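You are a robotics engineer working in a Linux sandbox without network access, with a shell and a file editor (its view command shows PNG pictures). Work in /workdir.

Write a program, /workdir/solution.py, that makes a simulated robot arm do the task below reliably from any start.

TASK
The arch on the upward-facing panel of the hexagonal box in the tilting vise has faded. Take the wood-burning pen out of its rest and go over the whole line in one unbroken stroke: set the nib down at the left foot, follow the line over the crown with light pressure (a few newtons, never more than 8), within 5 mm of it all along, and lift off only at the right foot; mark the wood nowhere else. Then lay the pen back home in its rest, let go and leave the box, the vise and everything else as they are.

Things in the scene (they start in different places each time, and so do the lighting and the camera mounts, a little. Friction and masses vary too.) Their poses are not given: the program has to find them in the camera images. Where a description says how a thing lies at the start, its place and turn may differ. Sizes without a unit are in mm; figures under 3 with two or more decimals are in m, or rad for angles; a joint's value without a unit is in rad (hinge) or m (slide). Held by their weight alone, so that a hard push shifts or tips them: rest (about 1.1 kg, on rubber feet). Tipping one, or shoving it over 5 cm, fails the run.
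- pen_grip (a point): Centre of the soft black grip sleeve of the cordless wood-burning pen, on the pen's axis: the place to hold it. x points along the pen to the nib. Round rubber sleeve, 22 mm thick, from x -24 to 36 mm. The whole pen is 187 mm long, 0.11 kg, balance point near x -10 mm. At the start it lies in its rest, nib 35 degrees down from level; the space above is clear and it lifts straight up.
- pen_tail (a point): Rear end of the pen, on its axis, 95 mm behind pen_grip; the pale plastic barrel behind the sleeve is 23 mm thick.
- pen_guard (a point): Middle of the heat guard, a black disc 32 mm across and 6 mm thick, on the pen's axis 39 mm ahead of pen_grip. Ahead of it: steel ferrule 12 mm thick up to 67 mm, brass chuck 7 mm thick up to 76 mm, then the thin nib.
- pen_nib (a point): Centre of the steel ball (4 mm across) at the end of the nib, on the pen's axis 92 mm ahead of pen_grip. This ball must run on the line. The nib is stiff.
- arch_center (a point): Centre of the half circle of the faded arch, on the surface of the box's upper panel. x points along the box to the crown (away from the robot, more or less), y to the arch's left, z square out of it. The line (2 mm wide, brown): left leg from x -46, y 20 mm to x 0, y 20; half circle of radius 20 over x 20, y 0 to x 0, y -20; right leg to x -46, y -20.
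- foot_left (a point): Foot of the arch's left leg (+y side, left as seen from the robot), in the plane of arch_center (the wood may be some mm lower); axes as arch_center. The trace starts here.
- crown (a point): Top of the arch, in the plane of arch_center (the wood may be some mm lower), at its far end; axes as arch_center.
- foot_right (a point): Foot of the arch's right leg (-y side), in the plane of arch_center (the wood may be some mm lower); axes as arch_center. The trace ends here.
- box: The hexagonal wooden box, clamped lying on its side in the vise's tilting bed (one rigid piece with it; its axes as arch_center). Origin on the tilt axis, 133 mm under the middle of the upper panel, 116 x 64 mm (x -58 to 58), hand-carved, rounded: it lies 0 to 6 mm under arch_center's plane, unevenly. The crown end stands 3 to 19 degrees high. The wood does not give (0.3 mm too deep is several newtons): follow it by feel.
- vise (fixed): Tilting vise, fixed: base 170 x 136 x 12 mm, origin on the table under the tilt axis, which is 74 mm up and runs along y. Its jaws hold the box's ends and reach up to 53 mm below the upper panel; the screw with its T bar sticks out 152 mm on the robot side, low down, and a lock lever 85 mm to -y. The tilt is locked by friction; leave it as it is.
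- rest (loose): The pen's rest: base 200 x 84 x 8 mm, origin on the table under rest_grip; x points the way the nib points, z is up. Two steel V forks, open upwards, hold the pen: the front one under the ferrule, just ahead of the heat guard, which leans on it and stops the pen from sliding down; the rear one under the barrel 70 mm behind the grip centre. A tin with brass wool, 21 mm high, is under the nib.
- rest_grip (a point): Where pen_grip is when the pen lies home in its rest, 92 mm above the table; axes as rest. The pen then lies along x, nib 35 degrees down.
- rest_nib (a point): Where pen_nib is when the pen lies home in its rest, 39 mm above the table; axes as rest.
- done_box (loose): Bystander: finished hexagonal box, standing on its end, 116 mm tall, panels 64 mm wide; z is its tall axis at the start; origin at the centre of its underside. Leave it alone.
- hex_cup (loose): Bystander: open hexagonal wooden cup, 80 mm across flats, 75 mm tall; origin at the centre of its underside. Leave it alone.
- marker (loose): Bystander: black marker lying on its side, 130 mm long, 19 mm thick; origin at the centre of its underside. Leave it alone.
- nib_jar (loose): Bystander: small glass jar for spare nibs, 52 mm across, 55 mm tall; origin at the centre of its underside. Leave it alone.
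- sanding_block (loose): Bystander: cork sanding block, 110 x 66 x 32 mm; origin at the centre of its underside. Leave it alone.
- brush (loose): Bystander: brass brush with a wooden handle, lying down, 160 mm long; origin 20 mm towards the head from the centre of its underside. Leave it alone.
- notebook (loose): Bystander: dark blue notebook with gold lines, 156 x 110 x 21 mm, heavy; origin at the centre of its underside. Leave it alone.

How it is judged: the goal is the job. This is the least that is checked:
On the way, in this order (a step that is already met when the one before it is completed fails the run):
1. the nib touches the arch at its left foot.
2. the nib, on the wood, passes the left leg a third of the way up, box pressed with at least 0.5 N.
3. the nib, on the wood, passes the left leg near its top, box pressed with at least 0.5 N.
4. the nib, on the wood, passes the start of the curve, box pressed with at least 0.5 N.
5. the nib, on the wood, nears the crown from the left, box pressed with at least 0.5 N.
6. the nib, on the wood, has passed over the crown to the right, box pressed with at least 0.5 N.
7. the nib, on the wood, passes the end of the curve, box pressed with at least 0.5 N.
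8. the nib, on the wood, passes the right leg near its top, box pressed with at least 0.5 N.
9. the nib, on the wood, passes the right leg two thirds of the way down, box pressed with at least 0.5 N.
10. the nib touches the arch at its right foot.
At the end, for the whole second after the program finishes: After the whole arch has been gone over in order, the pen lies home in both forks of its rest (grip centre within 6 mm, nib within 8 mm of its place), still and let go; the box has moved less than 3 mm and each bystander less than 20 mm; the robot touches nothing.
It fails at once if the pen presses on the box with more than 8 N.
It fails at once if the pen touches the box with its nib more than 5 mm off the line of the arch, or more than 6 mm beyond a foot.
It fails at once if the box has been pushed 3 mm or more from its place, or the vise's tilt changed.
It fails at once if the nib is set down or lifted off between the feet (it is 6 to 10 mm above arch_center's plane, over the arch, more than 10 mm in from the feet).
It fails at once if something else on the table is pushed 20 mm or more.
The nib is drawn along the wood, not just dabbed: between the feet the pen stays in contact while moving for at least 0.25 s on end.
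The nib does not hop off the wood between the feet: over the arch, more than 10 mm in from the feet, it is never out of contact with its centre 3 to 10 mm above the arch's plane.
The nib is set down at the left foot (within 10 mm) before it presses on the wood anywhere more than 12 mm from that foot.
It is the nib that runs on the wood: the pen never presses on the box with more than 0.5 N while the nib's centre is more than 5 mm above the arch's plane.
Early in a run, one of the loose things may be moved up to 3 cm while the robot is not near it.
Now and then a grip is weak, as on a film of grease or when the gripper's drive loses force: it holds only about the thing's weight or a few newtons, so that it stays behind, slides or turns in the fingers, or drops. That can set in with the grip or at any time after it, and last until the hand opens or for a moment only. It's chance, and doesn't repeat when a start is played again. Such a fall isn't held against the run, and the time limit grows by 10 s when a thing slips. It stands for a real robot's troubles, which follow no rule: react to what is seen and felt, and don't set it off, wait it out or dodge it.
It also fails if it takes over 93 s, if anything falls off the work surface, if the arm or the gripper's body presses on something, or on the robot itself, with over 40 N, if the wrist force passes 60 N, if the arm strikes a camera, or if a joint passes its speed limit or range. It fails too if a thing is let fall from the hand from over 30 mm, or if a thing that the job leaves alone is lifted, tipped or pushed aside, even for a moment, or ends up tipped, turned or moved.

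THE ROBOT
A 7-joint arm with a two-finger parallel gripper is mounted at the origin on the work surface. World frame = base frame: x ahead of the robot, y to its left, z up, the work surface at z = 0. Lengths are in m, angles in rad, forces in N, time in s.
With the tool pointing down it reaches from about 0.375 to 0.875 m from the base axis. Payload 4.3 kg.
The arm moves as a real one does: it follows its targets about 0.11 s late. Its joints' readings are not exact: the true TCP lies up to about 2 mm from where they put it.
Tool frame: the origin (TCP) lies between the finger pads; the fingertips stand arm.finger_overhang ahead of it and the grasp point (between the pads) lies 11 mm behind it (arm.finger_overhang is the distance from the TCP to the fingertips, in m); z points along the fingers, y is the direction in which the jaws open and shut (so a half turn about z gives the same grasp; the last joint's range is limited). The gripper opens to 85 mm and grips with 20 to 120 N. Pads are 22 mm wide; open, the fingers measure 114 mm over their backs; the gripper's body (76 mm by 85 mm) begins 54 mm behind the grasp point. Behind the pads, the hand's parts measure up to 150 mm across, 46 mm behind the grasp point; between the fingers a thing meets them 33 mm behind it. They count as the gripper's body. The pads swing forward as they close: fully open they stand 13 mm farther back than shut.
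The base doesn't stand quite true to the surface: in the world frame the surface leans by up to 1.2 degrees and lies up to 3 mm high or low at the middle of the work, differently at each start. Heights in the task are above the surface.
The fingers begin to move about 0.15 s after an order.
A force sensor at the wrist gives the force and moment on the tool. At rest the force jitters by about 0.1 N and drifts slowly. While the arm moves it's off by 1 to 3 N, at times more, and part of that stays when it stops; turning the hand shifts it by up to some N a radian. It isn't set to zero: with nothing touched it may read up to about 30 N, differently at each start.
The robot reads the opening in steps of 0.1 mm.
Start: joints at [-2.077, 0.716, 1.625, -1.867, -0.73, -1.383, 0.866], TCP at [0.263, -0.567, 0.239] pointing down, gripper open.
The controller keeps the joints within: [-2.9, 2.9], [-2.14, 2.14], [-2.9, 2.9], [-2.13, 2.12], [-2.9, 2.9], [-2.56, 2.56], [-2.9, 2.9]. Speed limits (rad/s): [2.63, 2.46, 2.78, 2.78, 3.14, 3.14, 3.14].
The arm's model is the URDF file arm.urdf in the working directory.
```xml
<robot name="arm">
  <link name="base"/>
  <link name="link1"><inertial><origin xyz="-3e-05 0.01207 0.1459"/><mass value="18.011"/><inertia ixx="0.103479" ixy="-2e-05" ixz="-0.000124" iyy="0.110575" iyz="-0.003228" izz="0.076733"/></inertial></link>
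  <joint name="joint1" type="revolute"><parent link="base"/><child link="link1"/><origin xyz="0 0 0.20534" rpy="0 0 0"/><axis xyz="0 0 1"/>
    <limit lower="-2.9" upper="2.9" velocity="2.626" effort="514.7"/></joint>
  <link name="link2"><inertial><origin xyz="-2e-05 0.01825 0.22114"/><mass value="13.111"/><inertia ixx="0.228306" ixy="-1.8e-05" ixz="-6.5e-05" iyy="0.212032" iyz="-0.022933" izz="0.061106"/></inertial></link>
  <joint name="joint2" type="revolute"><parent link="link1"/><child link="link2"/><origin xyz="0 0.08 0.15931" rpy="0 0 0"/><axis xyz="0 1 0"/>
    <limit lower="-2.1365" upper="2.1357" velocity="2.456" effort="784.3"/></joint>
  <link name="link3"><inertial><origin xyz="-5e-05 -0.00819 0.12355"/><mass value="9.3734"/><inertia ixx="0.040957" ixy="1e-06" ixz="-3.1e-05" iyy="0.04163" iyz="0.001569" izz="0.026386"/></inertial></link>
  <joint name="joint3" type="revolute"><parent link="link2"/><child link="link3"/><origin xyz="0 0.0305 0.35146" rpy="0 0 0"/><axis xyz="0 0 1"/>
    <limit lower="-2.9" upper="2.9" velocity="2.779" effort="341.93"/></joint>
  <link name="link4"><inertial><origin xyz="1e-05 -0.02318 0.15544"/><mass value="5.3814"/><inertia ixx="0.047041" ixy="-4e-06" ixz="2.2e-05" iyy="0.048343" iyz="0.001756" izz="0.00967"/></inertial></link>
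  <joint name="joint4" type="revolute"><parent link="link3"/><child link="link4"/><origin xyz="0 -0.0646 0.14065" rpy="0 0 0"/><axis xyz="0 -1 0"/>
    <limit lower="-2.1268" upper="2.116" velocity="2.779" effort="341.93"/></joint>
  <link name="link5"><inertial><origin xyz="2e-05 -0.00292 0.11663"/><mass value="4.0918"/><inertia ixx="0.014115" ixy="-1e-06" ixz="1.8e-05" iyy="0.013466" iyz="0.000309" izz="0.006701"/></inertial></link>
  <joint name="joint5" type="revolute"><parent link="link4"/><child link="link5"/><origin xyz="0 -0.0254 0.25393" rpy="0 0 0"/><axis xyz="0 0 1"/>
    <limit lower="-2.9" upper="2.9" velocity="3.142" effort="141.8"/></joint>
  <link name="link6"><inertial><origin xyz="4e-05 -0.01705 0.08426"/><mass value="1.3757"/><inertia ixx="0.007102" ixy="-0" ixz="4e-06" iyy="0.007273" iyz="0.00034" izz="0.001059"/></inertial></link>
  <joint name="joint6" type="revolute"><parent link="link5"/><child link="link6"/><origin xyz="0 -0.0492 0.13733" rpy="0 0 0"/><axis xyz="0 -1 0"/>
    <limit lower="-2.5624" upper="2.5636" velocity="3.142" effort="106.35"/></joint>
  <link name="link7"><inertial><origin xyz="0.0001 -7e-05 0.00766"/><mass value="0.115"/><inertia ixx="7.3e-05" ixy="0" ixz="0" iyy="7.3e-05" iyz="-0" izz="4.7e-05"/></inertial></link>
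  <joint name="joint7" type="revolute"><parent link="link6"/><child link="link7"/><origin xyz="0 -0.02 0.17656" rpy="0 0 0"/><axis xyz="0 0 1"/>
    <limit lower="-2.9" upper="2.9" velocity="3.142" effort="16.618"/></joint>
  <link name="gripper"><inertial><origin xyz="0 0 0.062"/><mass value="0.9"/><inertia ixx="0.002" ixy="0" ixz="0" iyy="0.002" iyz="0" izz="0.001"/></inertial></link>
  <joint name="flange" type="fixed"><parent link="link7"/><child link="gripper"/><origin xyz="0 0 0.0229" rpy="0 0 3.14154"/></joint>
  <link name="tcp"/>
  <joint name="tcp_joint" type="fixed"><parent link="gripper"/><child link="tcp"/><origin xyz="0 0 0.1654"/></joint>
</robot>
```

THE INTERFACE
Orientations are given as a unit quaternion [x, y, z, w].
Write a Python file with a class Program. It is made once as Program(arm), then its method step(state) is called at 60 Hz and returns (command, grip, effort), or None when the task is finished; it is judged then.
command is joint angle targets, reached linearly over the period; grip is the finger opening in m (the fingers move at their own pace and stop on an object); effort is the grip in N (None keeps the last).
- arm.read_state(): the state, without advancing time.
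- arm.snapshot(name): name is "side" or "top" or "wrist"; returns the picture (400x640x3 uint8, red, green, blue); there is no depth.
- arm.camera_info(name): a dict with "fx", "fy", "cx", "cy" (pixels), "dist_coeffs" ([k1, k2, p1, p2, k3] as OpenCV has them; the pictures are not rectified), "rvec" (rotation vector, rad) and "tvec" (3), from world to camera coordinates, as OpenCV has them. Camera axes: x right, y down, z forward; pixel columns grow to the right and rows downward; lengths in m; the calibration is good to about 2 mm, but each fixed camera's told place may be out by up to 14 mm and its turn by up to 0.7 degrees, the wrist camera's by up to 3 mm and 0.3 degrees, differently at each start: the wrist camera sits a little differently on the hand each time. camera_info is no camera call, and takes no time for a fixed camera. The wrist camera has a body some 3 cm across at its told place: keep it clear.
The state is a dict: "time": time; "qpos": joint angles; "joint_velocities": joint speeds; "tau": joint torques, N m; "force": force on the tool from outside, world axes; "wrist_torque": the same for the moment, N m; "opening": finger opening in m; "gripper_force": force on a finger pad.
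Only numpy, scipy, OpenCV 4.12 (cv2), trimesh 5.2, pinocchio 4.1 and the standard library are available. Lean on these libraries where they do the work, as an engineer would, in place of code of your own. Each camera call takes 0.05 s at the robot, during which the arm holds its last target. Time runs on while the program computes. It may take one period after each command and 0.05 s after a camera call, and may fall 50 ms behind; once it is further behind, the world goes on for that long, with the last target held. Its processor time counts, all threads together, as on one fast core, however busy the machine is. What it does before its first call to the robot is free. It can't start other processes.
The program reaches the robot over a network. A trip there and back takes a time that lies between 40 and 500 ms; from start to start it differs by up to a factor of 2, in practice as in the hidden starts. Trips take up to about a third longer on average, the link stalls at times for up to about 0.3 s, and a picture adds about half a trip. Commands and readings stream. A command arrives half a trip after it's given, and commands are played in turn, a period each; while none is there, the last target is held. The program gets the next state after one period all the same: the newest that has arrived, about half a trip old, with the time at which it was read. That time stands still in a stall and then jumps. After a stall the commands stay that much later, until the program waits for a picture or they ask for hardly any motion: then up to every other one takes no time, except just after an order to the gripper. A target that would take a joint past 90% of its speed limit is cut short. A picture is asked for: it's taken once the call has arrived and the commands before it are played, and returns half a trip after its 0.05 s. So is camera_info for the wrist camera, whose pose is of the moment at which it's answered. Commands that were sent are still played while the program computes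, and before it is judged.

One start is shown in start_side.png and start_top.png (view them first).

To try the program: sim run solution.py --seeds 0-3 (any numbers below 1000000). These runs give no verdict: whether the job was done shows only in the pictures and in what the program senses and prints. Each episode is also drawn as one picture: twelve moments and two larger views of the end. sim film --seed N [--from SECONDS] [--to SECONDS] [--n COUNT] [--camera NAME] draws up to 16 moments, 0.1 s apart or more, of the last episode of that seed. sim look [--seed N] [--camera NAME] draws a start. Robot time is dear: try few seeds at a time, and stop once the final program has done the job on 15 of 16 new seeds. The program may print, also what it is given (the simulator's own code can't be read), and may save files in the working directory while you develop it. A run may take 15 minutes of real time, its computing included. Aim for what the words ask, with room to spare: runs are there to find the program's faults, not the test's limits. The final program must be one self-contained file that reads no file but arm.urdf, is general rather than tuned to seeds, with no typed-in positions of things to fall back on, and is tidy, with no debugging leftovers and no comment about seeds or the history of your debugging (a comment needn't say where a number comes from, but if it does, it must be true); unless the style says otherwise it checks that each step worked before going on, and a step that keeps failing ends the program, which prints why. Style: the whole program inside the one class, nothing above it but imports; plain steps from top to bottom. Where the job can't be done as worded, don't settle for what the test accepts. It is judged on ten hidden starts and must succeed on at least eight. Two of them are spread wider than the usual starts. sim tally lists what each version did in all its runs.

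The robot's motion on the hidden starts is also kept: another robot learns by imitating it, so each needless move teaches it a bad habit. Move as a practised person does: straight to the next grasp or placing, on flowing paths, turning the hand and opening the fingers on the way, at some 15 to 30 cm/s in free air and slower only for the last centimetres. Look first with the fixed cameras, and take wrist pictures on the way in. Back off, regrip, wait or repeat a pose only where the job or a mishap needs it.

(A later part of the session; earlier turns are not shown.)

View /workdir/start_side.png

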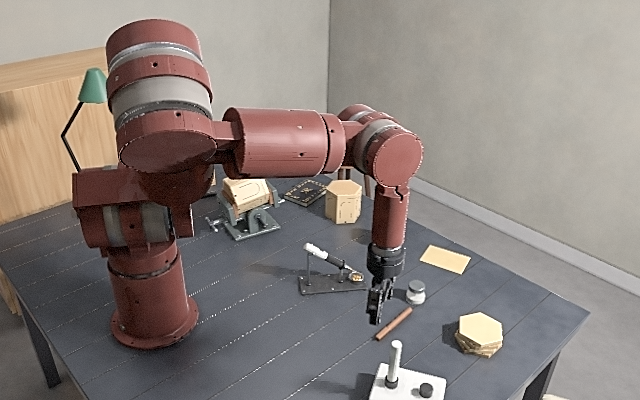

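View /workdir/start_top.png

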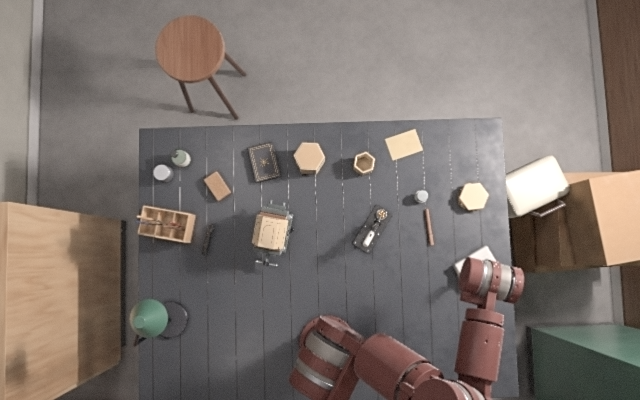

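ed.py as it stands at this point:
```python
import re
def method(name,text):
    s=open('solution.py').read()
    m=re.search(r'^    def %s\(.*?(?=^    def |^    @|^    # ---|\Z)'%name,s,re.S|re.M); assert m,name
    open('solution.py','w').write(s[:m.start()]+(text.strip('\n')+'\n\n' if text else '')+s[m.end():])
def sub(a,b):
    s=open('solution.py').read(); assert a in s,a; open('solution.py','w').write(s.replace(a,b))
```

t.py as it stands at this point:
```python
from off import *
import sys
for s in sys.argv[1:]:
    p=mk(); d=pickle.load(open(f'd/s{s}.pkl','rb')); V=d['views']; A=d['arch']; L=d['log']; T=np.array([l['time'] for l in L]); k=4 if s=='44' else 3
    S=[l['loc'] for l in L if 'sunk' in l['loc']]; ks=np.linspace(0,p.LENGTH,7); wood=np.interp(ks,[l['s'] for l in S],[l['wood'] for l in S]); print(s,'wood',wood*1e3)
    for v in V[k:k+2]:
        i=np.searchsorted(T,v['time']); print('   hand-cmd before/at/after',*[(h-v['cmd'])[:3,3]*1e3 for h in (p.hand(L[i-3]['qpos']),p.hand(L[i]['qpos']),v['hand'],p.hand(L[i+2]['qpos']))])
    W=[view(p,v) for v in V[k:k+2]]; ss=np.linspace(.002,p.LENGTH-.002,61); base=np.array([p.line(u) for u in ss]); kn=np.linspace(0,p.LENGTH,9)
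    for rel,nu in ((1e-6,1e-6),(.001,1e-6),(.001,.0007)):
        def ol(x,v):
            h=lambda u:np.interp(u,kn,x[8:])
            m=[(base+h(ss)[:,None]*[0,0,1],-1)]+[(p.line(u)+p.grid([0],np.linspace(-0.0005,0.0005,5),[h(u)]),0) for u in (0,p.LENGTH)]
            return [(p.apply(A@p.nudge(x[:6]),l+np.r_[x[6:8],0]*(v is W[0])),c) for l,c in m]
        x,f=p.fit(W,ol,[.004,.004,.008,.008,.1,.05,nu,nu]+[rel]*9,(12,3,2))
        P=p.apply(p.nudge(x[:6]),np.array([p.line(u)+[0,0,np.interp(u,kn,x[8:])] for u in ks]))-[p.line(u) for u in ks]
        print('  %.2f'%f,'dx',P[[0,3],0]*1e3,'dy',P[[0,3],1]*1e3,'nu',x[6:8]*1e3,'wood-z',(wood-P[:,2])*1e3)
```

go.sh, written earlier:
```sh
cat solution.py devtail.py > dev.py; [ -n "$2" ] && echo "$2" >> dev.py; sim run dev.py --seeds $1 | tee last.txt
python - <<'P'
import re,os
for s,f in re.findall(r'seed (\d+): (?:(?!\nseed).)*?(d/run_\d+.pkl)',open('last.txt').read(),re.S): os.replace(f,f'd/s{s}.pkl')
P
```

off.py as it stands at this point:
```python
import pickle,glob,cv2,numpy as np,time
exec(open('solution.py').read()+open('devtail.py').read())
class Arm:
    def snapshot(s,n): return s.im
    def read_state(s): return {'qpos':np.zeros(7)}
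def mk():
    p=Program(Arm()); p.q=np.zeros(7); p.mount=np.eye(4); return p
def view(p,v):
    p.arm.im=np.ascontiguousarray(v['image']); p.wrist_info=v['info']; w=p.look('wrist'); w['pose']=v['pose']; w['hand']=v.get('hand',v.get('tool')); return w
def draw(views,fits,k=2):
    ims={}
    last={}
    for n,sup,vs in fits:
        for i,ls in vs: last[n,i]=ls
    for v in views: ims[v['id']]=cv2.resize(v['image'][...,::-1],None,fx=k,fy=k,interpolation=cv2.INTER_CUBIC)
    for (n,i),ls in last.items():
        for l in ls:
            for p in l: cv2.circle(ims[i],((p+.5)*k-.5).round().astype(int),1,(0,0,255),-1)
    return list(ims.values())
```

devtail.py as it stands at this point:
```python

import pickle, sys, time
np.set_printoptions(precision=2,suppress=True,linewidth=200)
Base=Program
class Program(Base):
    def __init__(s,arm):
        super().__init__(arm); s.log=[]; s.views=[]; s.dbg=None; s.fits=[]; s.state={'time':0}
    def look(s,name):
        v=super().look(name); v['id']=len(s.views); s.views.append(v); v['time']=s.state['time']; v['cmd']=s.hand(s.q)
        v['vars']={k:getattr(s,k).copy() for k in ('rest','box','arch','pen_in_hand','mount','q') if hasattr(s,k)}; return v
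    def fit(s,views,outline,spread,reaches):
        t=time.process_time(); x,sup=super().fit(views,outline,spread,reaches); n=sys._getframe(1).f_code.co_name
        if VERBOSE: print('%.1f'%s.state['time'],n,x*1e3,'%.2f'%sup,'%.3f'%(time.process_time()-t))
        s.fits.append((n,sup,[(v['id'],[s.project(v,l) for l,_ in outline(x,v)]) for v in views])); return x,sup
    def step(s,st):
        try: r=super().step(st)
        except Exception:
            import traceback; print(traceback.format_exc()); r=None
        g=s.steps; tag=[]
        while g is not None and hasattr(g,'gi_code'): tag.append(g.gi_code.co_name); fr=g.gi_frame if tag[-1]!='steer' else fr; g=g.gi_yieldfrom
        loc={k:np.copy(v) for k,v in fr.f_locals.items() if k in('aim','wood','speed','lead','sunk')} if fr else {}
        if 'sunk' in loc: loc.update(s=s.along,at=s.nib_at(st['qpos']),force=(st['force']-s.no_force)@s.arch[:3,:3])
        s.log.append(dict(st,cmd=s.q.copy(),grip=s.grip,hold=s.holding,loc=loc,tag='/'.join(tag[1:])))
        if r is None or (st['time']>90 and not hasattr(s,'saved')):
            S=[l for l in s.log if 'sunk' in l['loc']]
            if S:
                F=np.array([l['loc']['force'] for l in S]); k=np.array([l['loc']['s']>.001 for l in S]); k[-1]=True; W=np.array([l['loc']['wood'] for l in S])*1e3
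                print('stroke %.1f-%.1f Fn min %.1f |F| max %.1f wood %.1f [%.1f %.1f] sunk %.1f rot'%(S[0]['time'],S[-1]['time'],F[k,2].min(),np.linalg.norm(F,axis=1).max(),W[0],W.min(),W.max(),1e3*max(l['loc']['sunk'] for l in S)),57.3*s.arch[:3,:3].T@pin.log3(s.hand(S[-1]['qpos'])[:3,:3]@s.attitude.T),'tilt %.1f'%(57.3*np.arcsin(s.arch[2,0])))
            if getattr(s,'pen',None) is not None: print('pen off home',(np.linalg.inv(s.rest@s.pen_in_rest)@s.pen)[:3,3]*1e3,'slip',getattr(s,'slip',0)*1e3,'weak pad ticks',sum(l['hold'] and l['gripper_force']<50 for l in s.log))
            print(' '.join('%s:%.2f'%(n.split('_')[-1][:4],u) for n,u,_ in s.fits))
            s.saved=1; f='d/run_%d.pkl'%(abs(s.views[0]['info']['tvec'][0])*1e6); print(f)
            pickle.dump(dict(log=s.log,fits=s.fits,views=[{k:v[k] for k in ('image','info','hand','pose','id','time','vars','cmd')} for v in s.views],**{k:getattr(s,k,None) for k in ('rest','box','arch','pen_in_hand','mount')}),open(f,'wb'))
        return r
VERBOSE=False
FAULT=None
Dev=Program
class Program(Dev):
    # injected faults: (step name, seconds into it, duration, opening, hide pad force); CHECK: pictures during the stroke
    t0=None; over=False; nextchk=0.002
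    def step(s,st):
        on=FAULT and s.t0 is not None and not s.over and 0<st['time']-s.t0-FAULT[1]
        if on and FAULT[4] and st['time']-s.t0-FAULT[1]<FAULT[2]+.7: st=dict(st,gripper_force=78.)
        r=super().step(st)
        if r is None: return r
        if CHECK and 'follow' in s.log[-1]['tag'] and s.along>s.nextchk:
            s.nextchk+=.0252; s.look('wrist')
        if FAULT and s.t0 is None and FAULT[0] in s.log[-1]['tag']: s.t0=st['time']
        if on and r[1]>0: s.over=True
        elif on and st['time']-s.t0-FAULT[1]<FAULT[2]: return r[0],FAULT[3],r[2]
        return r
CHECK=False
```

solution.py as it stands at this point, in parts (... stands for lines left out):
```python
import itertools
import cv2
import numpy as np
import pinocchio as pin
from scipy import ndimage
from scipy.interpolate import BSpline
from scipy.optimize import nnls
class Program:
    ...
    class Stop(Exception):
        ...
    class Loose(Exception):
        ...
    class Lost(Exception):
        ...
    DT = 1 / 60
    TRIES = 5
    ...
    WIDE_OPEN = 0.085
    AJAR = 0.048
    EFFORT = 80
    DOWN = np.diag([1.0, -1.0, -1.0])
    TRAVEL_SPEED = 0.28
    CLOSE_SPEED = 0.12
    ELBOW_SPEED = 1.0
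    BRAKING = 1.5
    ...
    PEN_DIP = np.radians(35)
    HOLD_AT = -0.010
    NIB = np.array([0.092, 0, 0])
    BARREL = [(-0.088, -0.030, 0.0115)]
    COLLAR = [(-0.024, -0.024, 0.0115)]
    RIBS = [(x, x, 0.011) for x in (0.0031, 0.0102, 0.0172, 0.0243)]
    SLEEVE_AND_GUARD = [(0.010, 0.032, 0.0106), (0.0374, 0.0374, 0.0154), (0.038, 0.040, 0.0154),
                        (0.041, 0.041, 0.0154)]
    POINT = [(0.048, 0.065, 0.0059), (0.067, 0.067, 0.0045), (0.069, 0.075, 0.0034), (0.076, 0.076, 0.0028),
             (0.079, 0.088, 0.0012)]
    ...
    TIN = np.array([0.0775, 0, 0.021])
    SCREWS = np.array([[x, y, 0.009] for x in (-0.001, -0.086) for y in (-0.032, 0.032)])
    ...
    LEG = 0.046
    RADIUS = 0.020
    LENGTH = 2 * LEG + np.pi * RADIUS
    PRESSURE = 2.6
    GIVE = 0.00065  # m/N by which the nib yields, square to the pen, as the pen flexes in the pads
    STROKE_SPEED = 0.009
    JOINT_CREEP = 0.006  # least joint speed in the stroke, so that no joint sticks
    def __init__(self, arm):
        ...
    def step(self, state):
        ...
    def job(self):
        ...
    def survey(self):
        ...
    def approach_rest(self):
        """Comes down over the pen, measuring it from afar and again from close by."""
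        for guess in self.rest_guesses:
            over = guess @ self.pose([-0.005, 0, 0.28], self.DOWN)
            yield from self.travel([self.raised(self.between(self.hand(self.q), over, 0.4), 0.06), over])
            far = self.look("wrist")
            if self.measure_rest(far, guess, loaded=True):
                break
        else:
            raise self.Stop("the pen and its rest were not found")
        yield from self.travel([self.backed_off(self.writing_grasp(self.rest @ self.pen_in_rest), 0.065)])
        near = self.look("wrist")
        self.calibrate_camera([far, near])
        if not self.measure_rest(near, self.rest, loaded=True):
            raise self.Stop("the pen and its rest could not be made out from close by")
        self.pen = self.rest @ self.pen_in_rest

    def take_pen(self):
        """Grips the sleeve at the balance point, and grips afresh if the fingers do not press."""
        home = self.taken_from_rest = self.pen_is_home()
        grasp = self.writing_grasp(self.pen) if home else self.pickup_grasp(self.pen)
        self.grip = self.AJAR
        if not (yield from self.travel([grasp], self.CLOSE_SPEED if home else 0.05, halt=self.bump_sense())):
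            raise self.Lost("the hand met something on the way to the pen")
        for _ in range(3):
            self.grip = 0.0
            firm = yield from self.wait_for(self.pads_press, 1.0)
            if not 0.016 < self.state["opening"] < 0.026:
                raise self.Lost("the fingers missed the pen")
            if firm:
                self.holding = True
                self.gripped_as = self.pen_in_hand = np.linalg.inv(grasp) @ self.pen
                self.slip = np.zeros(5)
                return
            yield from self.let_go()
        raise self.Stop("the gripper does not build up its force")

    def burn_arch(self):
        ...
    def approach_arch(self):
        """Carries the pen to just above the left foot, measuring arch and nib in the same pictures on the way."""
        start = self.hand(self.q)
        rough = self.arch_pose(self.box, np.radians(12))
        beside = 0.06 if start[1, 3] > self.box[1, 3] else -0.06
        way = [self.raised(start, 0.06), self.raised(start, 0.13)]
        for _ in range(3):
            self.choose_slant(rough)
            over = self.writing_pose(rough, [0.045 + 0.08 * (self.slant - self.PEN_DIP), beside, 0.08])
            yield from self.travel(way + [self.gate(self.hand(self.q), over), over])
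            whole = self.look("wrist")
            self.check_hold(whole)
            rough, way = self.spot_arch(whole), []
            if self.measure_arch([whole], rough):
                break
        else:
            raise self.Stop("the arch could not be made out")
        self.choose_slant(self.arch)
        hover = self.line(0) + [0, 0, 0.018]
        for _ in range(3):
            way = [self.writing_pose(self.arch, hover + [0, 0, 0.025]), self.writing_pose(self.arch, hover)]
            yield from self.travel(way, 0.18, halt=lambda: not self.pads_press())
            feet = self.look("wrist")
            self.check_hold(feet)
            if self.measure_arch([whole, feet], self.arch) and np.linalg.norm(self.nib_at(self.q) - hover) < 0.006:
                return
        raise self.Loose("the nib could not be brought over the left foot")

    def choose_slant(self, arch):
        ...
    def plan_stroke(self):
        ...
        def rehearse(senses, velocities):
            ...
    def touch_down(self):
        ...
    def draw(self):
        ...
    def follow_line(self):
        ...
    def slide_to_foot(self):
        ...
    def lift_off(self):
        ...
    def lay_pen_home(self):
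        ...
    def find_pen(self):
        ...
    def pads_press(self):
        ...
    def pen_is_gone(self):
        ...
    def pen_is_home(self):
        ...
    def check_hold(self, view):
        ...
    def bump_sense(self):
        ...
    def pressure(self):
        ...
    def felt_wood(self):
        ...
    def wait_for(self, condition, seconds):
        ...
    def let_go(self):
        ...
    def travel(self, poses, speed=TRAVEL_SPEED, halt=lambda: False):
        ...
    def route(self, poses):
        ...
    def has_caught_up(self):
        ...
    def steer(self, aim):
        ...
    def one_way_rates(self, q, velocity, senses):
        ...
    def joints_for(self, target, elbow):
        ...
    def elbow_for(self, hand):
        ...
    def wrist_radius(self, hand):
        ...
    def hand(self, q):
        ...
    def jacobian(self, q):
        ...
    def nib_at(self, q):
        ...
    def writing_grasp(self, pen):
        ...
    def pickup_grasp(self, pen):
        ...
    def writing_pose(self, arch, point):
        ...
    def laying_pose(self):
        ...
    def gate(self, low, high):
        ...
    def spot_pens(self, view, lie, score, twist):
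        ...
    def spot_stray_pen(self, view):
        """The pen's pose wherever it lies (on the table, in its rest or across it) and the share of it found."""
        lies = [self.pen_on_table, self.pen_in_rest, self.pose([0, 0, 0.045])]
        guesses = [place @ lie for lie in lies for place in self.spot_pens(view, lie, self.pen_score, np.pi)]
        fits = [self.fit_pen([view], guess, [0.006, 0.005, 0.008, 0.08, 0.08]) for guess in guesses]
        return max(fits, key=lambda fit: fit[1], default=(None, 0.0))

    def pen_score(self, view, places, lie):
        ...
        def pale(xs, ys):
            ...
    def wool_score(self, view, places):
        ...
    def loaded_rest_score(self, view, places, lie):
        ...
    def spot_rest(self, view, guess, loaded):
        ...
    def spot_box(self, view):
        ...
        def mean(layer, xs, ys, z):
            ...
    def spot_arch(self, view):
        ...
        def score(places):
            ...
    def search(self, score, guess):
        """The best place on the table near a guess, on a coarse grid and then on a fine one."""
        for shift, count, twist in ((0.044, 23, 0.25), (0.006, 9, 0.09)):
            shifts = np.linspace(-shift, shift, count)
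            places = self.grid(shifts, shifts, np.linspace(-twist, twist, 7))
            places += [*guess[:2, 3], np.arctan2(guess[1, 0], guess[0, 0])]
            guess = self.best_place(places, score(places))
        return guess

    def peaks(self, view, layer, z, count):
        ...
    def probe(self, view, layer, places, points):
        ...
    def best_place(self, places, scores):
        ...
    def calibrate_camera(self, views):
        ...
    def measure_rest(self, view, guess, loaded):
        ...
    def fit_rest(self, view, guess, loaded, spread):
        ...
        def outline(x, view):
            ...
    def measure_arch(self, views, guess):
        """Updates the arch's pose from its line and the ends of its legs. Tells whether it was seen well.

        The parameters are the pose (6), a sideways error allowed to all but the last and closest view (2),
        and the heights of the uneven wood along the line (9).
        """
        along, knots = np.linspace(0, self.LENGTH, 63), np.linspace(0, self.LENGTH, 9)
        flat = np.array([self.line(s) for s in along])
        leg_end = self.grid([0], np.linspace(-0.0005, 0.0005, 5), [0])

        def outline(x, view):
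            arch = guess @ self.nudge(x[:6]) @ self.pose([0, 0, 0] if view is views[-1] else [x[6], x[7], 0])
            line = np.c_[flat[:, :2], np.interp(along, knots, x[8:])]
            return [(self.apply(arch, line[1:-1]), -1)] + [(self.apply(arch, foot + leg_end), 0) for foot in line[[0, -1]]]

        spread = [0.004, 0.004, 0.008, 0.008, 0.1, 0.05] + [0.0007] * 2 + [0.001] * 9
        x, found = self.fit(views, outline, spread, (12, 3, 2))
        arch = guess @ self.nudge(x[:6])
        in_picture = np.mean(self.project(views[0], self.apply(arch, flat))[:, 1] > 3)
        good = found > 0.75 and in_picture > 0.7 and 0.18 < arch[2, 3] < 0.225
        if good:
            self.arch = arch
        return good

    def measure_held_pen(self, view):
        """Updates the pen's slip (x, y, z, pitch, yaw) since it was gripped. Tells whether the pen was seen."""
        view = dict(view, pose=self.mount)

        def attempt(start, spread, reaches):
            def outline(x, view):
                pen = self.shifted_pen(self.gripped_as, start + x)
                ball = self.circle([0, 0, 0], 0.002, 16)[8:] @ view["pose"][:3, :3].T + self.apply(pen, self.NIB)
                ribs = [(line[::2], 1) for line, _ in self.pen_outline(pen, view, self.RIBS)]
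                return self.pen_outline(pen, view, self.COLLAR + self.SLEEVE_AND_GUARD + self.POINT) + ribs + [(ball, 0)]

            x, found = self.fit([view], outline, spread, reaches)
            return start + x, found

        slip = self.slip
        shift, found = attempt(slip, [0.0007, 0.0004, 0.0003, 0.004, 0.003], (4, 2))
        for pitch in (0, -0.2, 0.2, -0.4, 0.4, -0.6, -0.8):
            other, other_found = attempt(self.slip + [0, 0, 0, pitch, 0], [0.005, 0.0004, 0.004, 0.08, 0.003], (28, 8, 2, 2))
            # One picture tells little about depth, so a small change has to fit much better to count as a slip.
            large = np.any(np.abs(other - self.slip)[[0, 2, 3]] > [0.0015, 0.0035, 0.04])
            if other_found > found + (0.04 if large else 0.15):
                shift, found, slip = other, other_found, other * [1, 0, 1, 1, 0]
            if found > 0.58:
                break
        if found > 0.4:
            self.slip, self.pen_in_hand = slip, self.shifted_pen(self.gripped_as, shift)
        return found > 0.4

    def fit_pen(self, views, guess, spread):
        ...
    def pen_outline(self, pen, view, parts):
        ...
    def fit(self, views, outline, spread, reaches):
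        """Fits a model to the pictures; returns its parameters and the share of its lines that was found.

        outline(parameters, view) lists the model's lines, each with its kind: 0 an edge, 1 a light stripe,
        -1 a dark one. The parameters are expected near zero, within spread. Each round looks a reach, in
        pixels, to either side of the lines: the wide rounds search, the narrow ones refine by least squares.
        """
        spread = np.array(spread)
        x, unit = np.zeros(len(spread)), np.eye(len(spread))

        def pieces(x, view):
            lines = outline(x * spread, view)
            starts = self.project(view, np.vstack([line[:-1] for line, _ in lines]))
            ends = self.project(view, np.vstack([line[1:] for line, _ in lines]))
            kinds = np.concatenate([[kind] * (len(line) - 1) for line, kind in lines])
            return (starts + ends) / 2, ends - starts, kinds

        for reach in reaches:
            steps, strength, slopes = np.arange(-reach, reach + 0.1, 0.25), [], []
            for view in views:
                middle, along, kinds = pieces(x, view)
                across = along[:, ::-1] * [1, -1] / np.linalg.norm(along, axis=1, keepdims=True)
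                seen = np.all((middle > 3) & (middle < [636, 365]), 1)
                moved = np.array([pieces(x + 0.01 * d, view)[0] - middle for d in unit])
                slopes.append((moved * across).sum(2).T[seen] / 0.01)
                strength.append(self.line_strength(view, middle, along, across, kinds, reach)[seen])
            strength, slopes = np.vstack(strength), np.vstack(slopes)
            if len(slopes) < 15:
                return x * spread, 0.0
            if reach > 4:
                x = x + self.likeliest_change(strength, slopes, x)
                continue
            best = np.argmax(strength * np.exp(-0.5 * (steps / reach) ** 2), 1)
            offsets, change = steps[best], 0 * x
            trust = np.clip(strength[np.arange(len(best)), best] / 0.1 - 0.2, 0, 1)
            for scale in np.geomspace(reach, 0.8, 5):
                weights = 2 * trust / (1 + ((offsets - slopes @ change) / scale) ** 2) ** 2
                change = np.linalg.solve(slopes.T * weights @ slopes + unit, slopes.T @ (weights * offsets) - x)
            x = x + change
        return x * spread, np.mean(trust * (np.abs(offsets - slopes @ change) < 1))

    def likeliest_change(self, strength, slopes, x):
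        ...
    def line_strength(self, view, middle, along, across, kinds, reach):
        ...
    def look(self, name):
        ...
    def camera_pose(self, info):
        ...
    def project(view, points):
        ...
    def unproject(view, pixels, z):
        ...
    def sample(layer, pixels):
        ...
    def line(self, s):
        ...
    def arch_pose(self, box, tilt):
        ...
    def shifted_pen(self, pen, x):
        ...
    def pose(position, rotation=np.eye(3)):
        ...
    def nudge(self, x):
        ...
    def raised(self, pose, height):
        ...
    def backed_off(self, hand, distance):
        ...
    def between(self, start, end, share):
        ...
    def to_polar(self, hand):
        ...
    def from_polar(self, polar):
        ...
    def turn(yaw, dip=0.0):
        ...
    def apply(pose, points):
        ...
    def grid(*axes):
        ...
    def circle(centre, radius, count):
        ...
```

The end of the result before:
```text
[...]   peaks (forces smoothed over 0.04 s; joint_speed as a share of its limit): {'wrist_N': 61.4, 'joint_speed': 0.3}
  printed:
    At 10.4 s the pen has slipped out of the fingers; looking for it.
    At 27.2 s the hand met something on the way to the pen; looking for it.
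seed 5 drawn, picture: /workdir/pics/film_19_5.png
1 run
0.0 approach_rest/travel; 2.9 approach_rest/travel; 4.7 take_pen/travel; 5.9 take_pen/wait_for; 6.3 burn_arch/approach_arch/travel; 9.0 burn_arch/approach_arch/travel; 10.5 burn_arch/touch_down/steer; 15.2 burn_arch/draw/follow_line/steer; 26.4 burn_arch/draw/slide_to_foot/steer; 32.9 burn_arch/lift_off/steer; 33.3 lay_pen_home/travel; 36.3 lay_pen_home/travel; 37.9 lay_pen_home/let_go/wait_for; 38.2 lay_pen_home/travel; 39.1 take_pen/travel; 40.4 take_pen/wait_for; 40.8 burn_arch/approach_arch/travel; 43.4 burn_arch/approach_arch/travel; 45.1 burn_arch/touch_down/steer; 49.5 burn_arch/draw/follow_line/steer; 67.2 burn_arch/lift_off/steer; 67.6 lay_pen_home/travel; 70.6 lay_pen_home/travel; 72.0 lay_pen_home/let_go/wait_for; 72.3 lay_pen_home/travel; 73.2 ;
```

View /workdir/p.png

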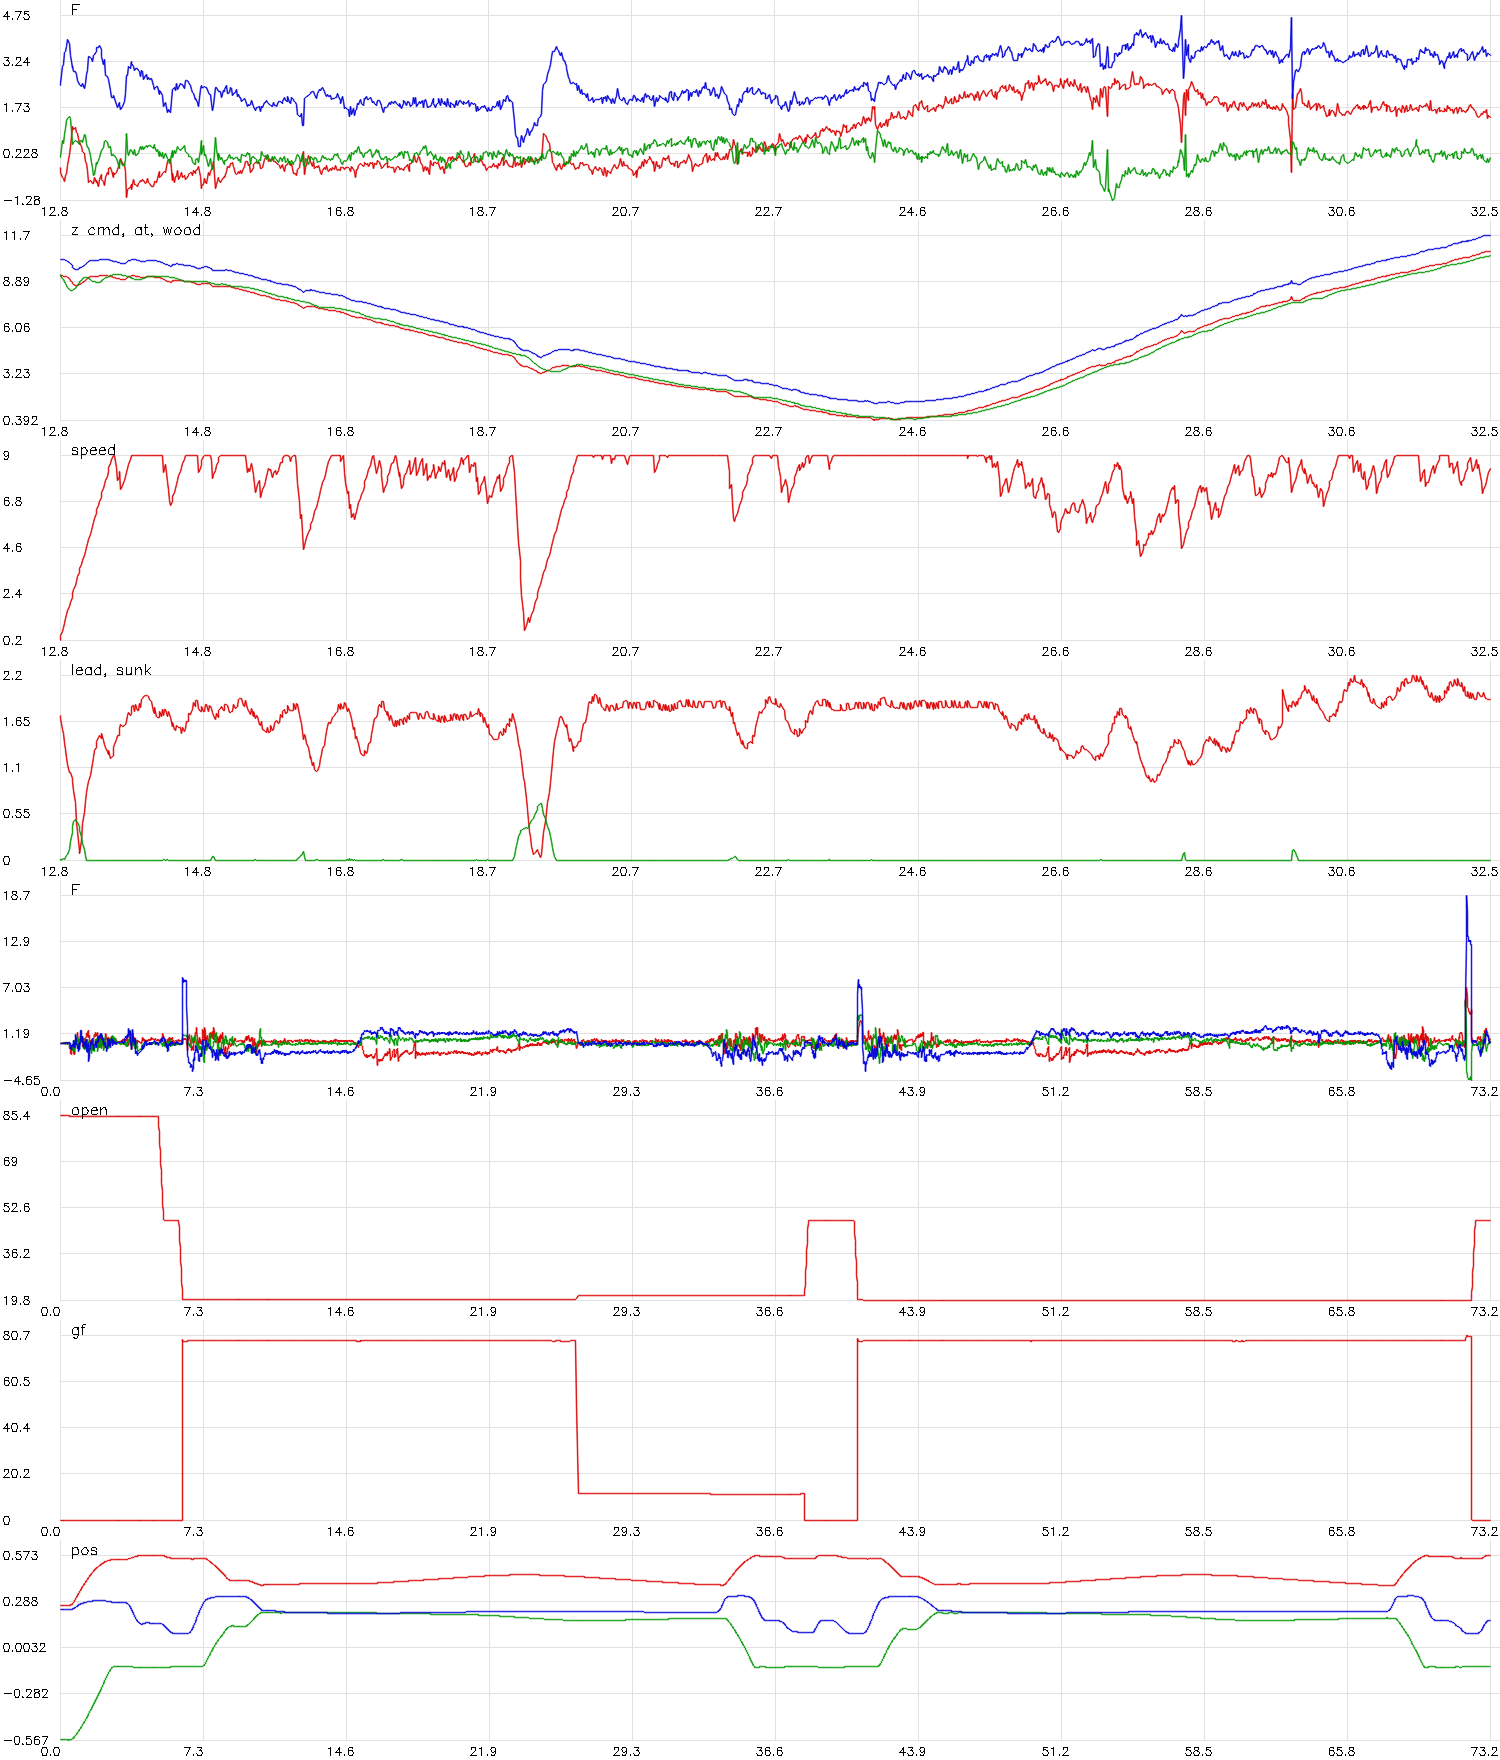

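```bash
cd /workdir; sim film --seed 5 --from 9 --to 27.6 --n 16 --camera wrist; python - <<'E'
from off import *
o=[]
for s in (3,4,1):
    d=pickle.load(open(f'd/s{s}.pkl','rb')); D=draw(d['views'],d['fits'],3); x=400 if s!=1 else 1000; o.append(np.hstack([D[3][:620,x:x+800],D[4][:620,800:1500]])); print(d['views'][4]['vars']['arch'][2]*[57,57,57,1e3],d['arch'][2]*[57,57,57,1e3])
cv2.imwrite('m.png',np.vstack(o))
E
```

View /workdir/m.png

View /workdir/pics/film_19_5.png

```text
picture: /workdir/pics/part_1_5.png
[ 21.1   -0.31  52.95 196.42] [ 22.59  -0.64  52.33 196.61]
[ 15.58   0.1   54.83 207.86] [ 15.09  -0.08  54.97 207.34]
[ 13.82  -0.26  55.3  202.83] [ 14.35  -0.42  55.16 203.26]
```

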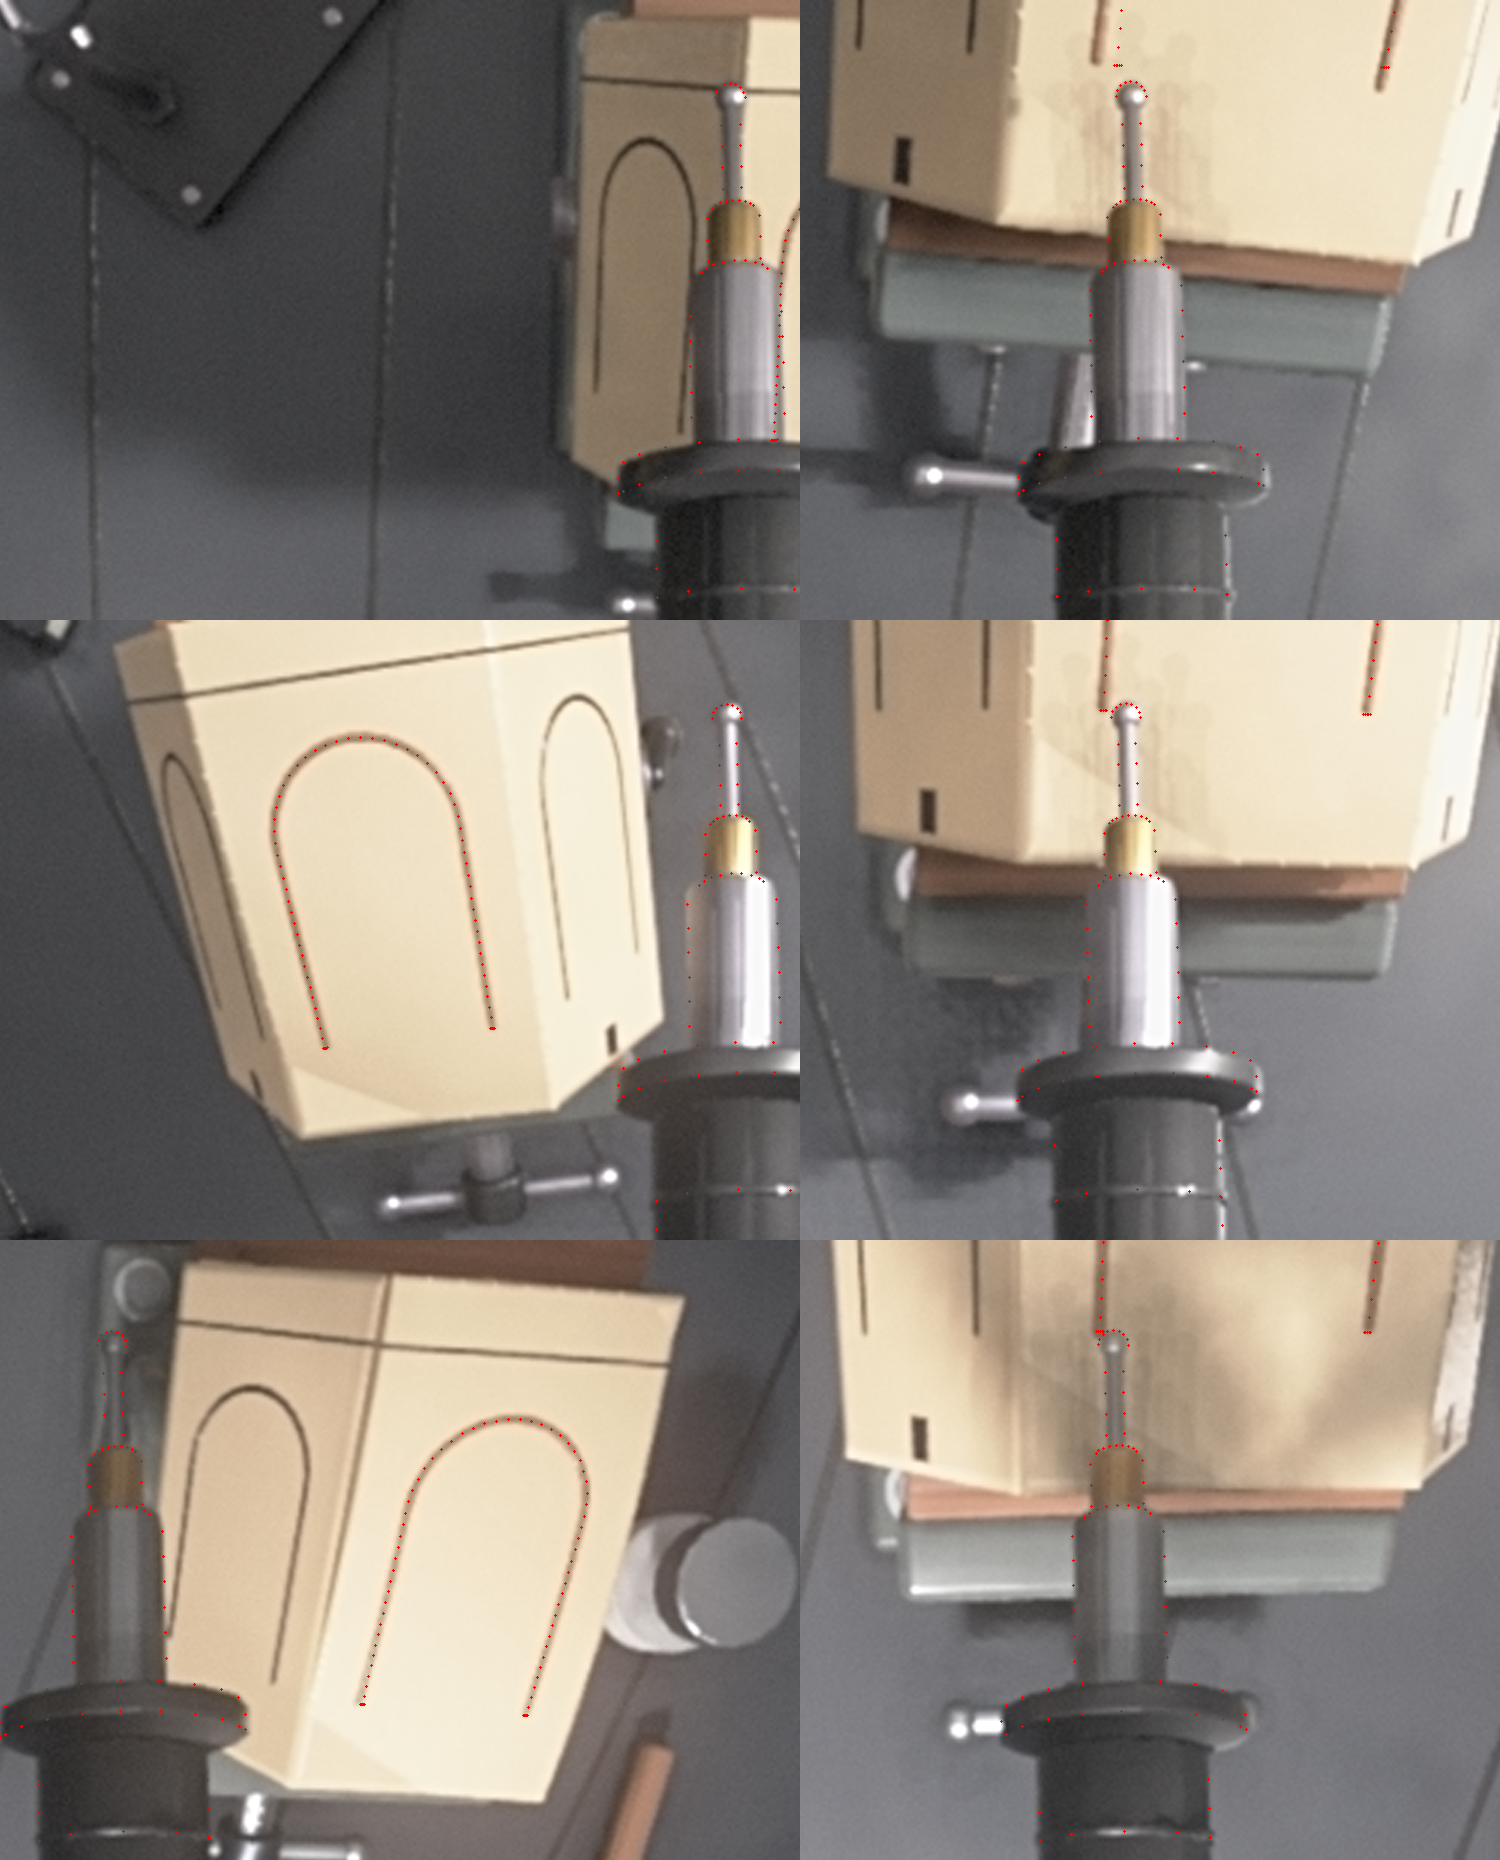

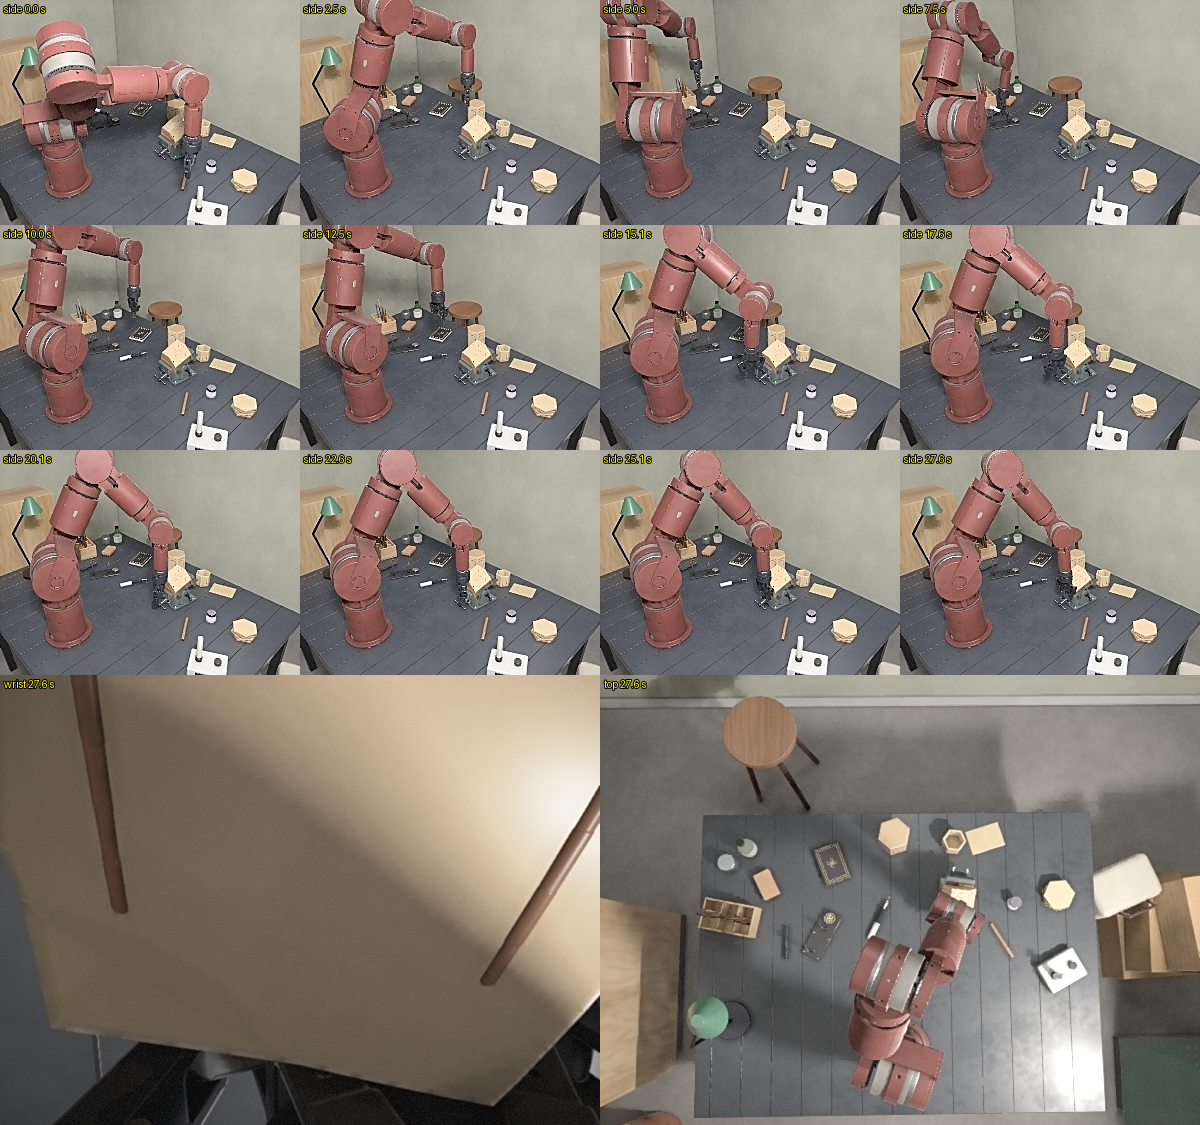

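```bash
cd /workdir; python - <<'E'
from ed import *
sub('''        self.pen = self.rest @ self.pen_in_rest

''','''        self.pen = self.rest @ self.pen_in_rest
        # The top camera misplaces the box by about as much as it did the rest.
        self.box[:2, 3] += (self.rest - guess)[:2, 3]

''')
sub("self.pose([-0.005, 0, 0.28], self.DOWN)","self.pose([0.005, 0, 0.28], self.DOWN)")
sub("((0.044, 23, 0.25), (0.006, 9, 0.09))","((0.065, 27, 0.3), (0.006, 9, 0.09))")
sub("0.06 if start[1, 3] > self.box[1, 3] else -0.06","0.055 if start[1, 3] > self.box[1, 3] else -0.06")
sub('''        in_picture = np.mean(self.project(views[0], self.apply(arch, flat))[:, 1] > 3)
        good = found > 0.75 and in_picture > 0.7 and 0.18 < arch[2, 3] < 0.225
''','''        good = found > 0.7 and 0.18 < arch[2, 3] < 0.225 and self.in_plain_view(views[0], self.apply(arch, flat))
''')
sub('''    def measure_held_pen(''','''    def in_plain_view(self, view, points):
        """Whether the points are in the picture, most of them at least, and none is hidden by the held pen."""
        pixels = self.project(view, points)
        stations = np.linspace(0, self.NIB[0], 24)
        pen = self.project(view, self.apply(view["hand"] @ self.pen_in_hand, self.grid(stations, [0], [0])))
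        half_widths = np.interp(stations, [0.033, 0.035, 0.044, 0.046, 0.068, 0.078], [32, 42, 42, 20, 20, 10])
        gaps = np.abs(pixels[:, None] - pen)
        return np.mean(pixels[:, 1] > 3) > 0.75 and not np.any((gaps[..., 0] < half_widths) & (gaps[..., 1] < 6))

    def measure_held_pen(''')
sub("steps, strength, slopes = np.arange(-reach, reach + 0.1, 0.25), [], []\n","steps, strength, slopes = np.arange(-reach, reach + 0.1, 0.25), [], []\n")
sub('''            strength, slopes = np.vstack(strength), np.vstack(slopes)
            if len(slopes) < 15:''','''            counts = [len(rows) for rows in slopes]
            strength, slopes = np.vstack(strength), np.vstack(slopes)
            if len(slopes) < 15:''')
sub("        return x * spread, np.mean(trust * (np.abs(offsets - slopes @ change) < 1))","""        matches = np.split(trust * (np.abs(offsets - slopes @ change) < 1), np.cumsum(counts))
        return x * spread, min(match.mean() for match in matches if len(match))""")
sub("returns its parameters and the share of its lines that was found.","returns its parameters and the least share of its lines found in one.")
sub('''        grasp = self.writing_grasp(self.pen) if''','''        if home:
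            short = (np.linalg.inv(self.rest @ self.pen_in_rest) @ self.pen)[0, 3]
            self.pen = self.rest @ self.pen_in_rest @ self.pose([short, 0, 0])
        grasp = self.writing_grasp(self.pen) if''')
sub('''        return max(fits, key=lambda fit: fit[1], default=(None, 0.0))
''','''        return max((fit for fit in fits if self.has_pen_colours(view, fit[0])), key=lambda fit: fit[1], default=(None, 0.0))

    def has_pen_colours(self, view, pen):
        """Whether the picture shows a colourless pale barrel, a dark sleeve and a brass chuck where they belong."""
        def along(layer, start, end, ys):
            points = self.apply(pen, self.grid(np.linspace(start, end, 10), ys, [0]))
            return self.sample(view[layer], self.project(view, points))

        across = [-0.007, 0, 0.007]
        barrel, sleeve = along("pale", -0.088, -0.03, across), along("pale", -0.018, 0.03, across)
        tint = np.median(along("yellow", -0.088, -0.03, across))
        return (np.percentile(barrel, 25) > np.percentile(sleeve, 80) + 0.25 and tint < 0.08
                and np.median(along("yellow", 0.069, 0.075, [0])) > np.median(along("yellow", -0.018, 0.03, across)) + 0.03)
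''')
s=open('devtail.py').read()
s=s.replace("if hasattr(s,k)}; return v","if hasattr(s,k)}\n        if sys._getframe(1).f_code.co_name=='find_pen': pickle.dump({k:v[k] for k in ('image','info','hand','pose')},open('d/stray_%d_%d.pkl'%(abs(s.views[0]['info']['tvec'][0])*1e6,v['id']),'wb'))\n        return v")
open('devtail.py','w').write(s)
E
cat > t.py <<'E'
from off import *
for s in (1,2,3,4,24,35,44,47):
    p=mk(); d=pickle.load(open(f'd/s{s}.pkl','rb')); V=d['views']; top=view(p,V[0]); g=p.spot_pens(top,p.pen_in_rest,p.loaded_rest_score,1.74)[0]; b=p.spot_box(top)
    e=lambda:p.apply(np.linalg.inv(p.arch_pose(b,.2)),d['arch'][:3,3])*1e3
    e0=e(); b[:2,3]+=(d['rest']-g)[:2,3]; t=time.process_time(); pen,f=p.spot_stray_pen(view(p,V[1]))
    print(s,e0,e(),'tilt %.0f yaw %.0f'%(57*d['arch'][2,0],57*(np.linalg.inv(b)@d['arch'])[1,0]),f,None if pen is None else (np.linalg.inv(d['rest']@p.pen_in_rest)@pen)[:3,3]*1e3,time.process_time()-t)
E
python t.py;  bash go.sh 5 "FAULT=('approach_arch',1.3,0.4,0.03,False)"
```

```text
seed 5: ran (19.66 s, 1.3 s of it while the program computed)
  peaks (forces smoothed over 0.04 s; joint_speed as a share of its limit): {'wrist_N': 7.55, 'joint_speed': 0.3}
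  printed:
    At 10.4 s the pen has slipped out of the fingers; looking for it.
    Stopped: the pen is nowhere to be seen.
    rest:0.74 came:0.74 rest:0.78 pen:0.67 pen:0.37 pen:0.42 pen:0.49 pen:0.30 pen:0.35 pen:0.00 pen:0.44 pen:0.43 pen:0.66 pen:0.53 pen:0.32 pen:0.00 pen:0.51 pen:0.47 pen:0.00 pen:0.39 pen:0.32 pen:0.63 pen:0.48 pen:0.32 pen:0.95 pen:0.41 pen:0.60 pen:0.00 pen:0.44 pen:0.37 pen:0.63 pen:0.39 pen:0.31 pen:0.00 pen:0.37 pen:0.36 pen:0.76 pen:0.41 pen:0.43 pen:0.62 pen:0.56 pen:0.29 pen:0.70 pen:0.56 pen:0.47 pen:0.68 pen:0.63 pen:0.35
    d/run_5176.pkl
seed 5 drawn, picture: /workdir/pics/film_20_5.png
1 run
Traceback (most recent call last):
  File "/workdir/t.py", line 3, in <module>
    p=mk(); d=pickle.load(open(f'd/s{s}.pkl','rb')); V=d['views']; top=view(p,V[0]); g=p.spot_pens(top,p.pen_in_rest,p.loaded_rest_score,1.74)[0]; b=p.spot_box(top)
                                                                       ~~~~^^^^^^^^
  File "/workdir/off.py", line 9, in view
    p.arm.im=np.ascontiguousarray(v['image']); p.wrist_info=v['info']; w=p.look('wrist'); w['pose']=v['pose']; w['hand']=v.get('hand',v.get('tool')); return w
                                                                         ~~~~~~^^^^^^^^^
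  File "<string>", line 961, in look
  File "<string>", line 860, in look
KeyError: 'qpos'
```

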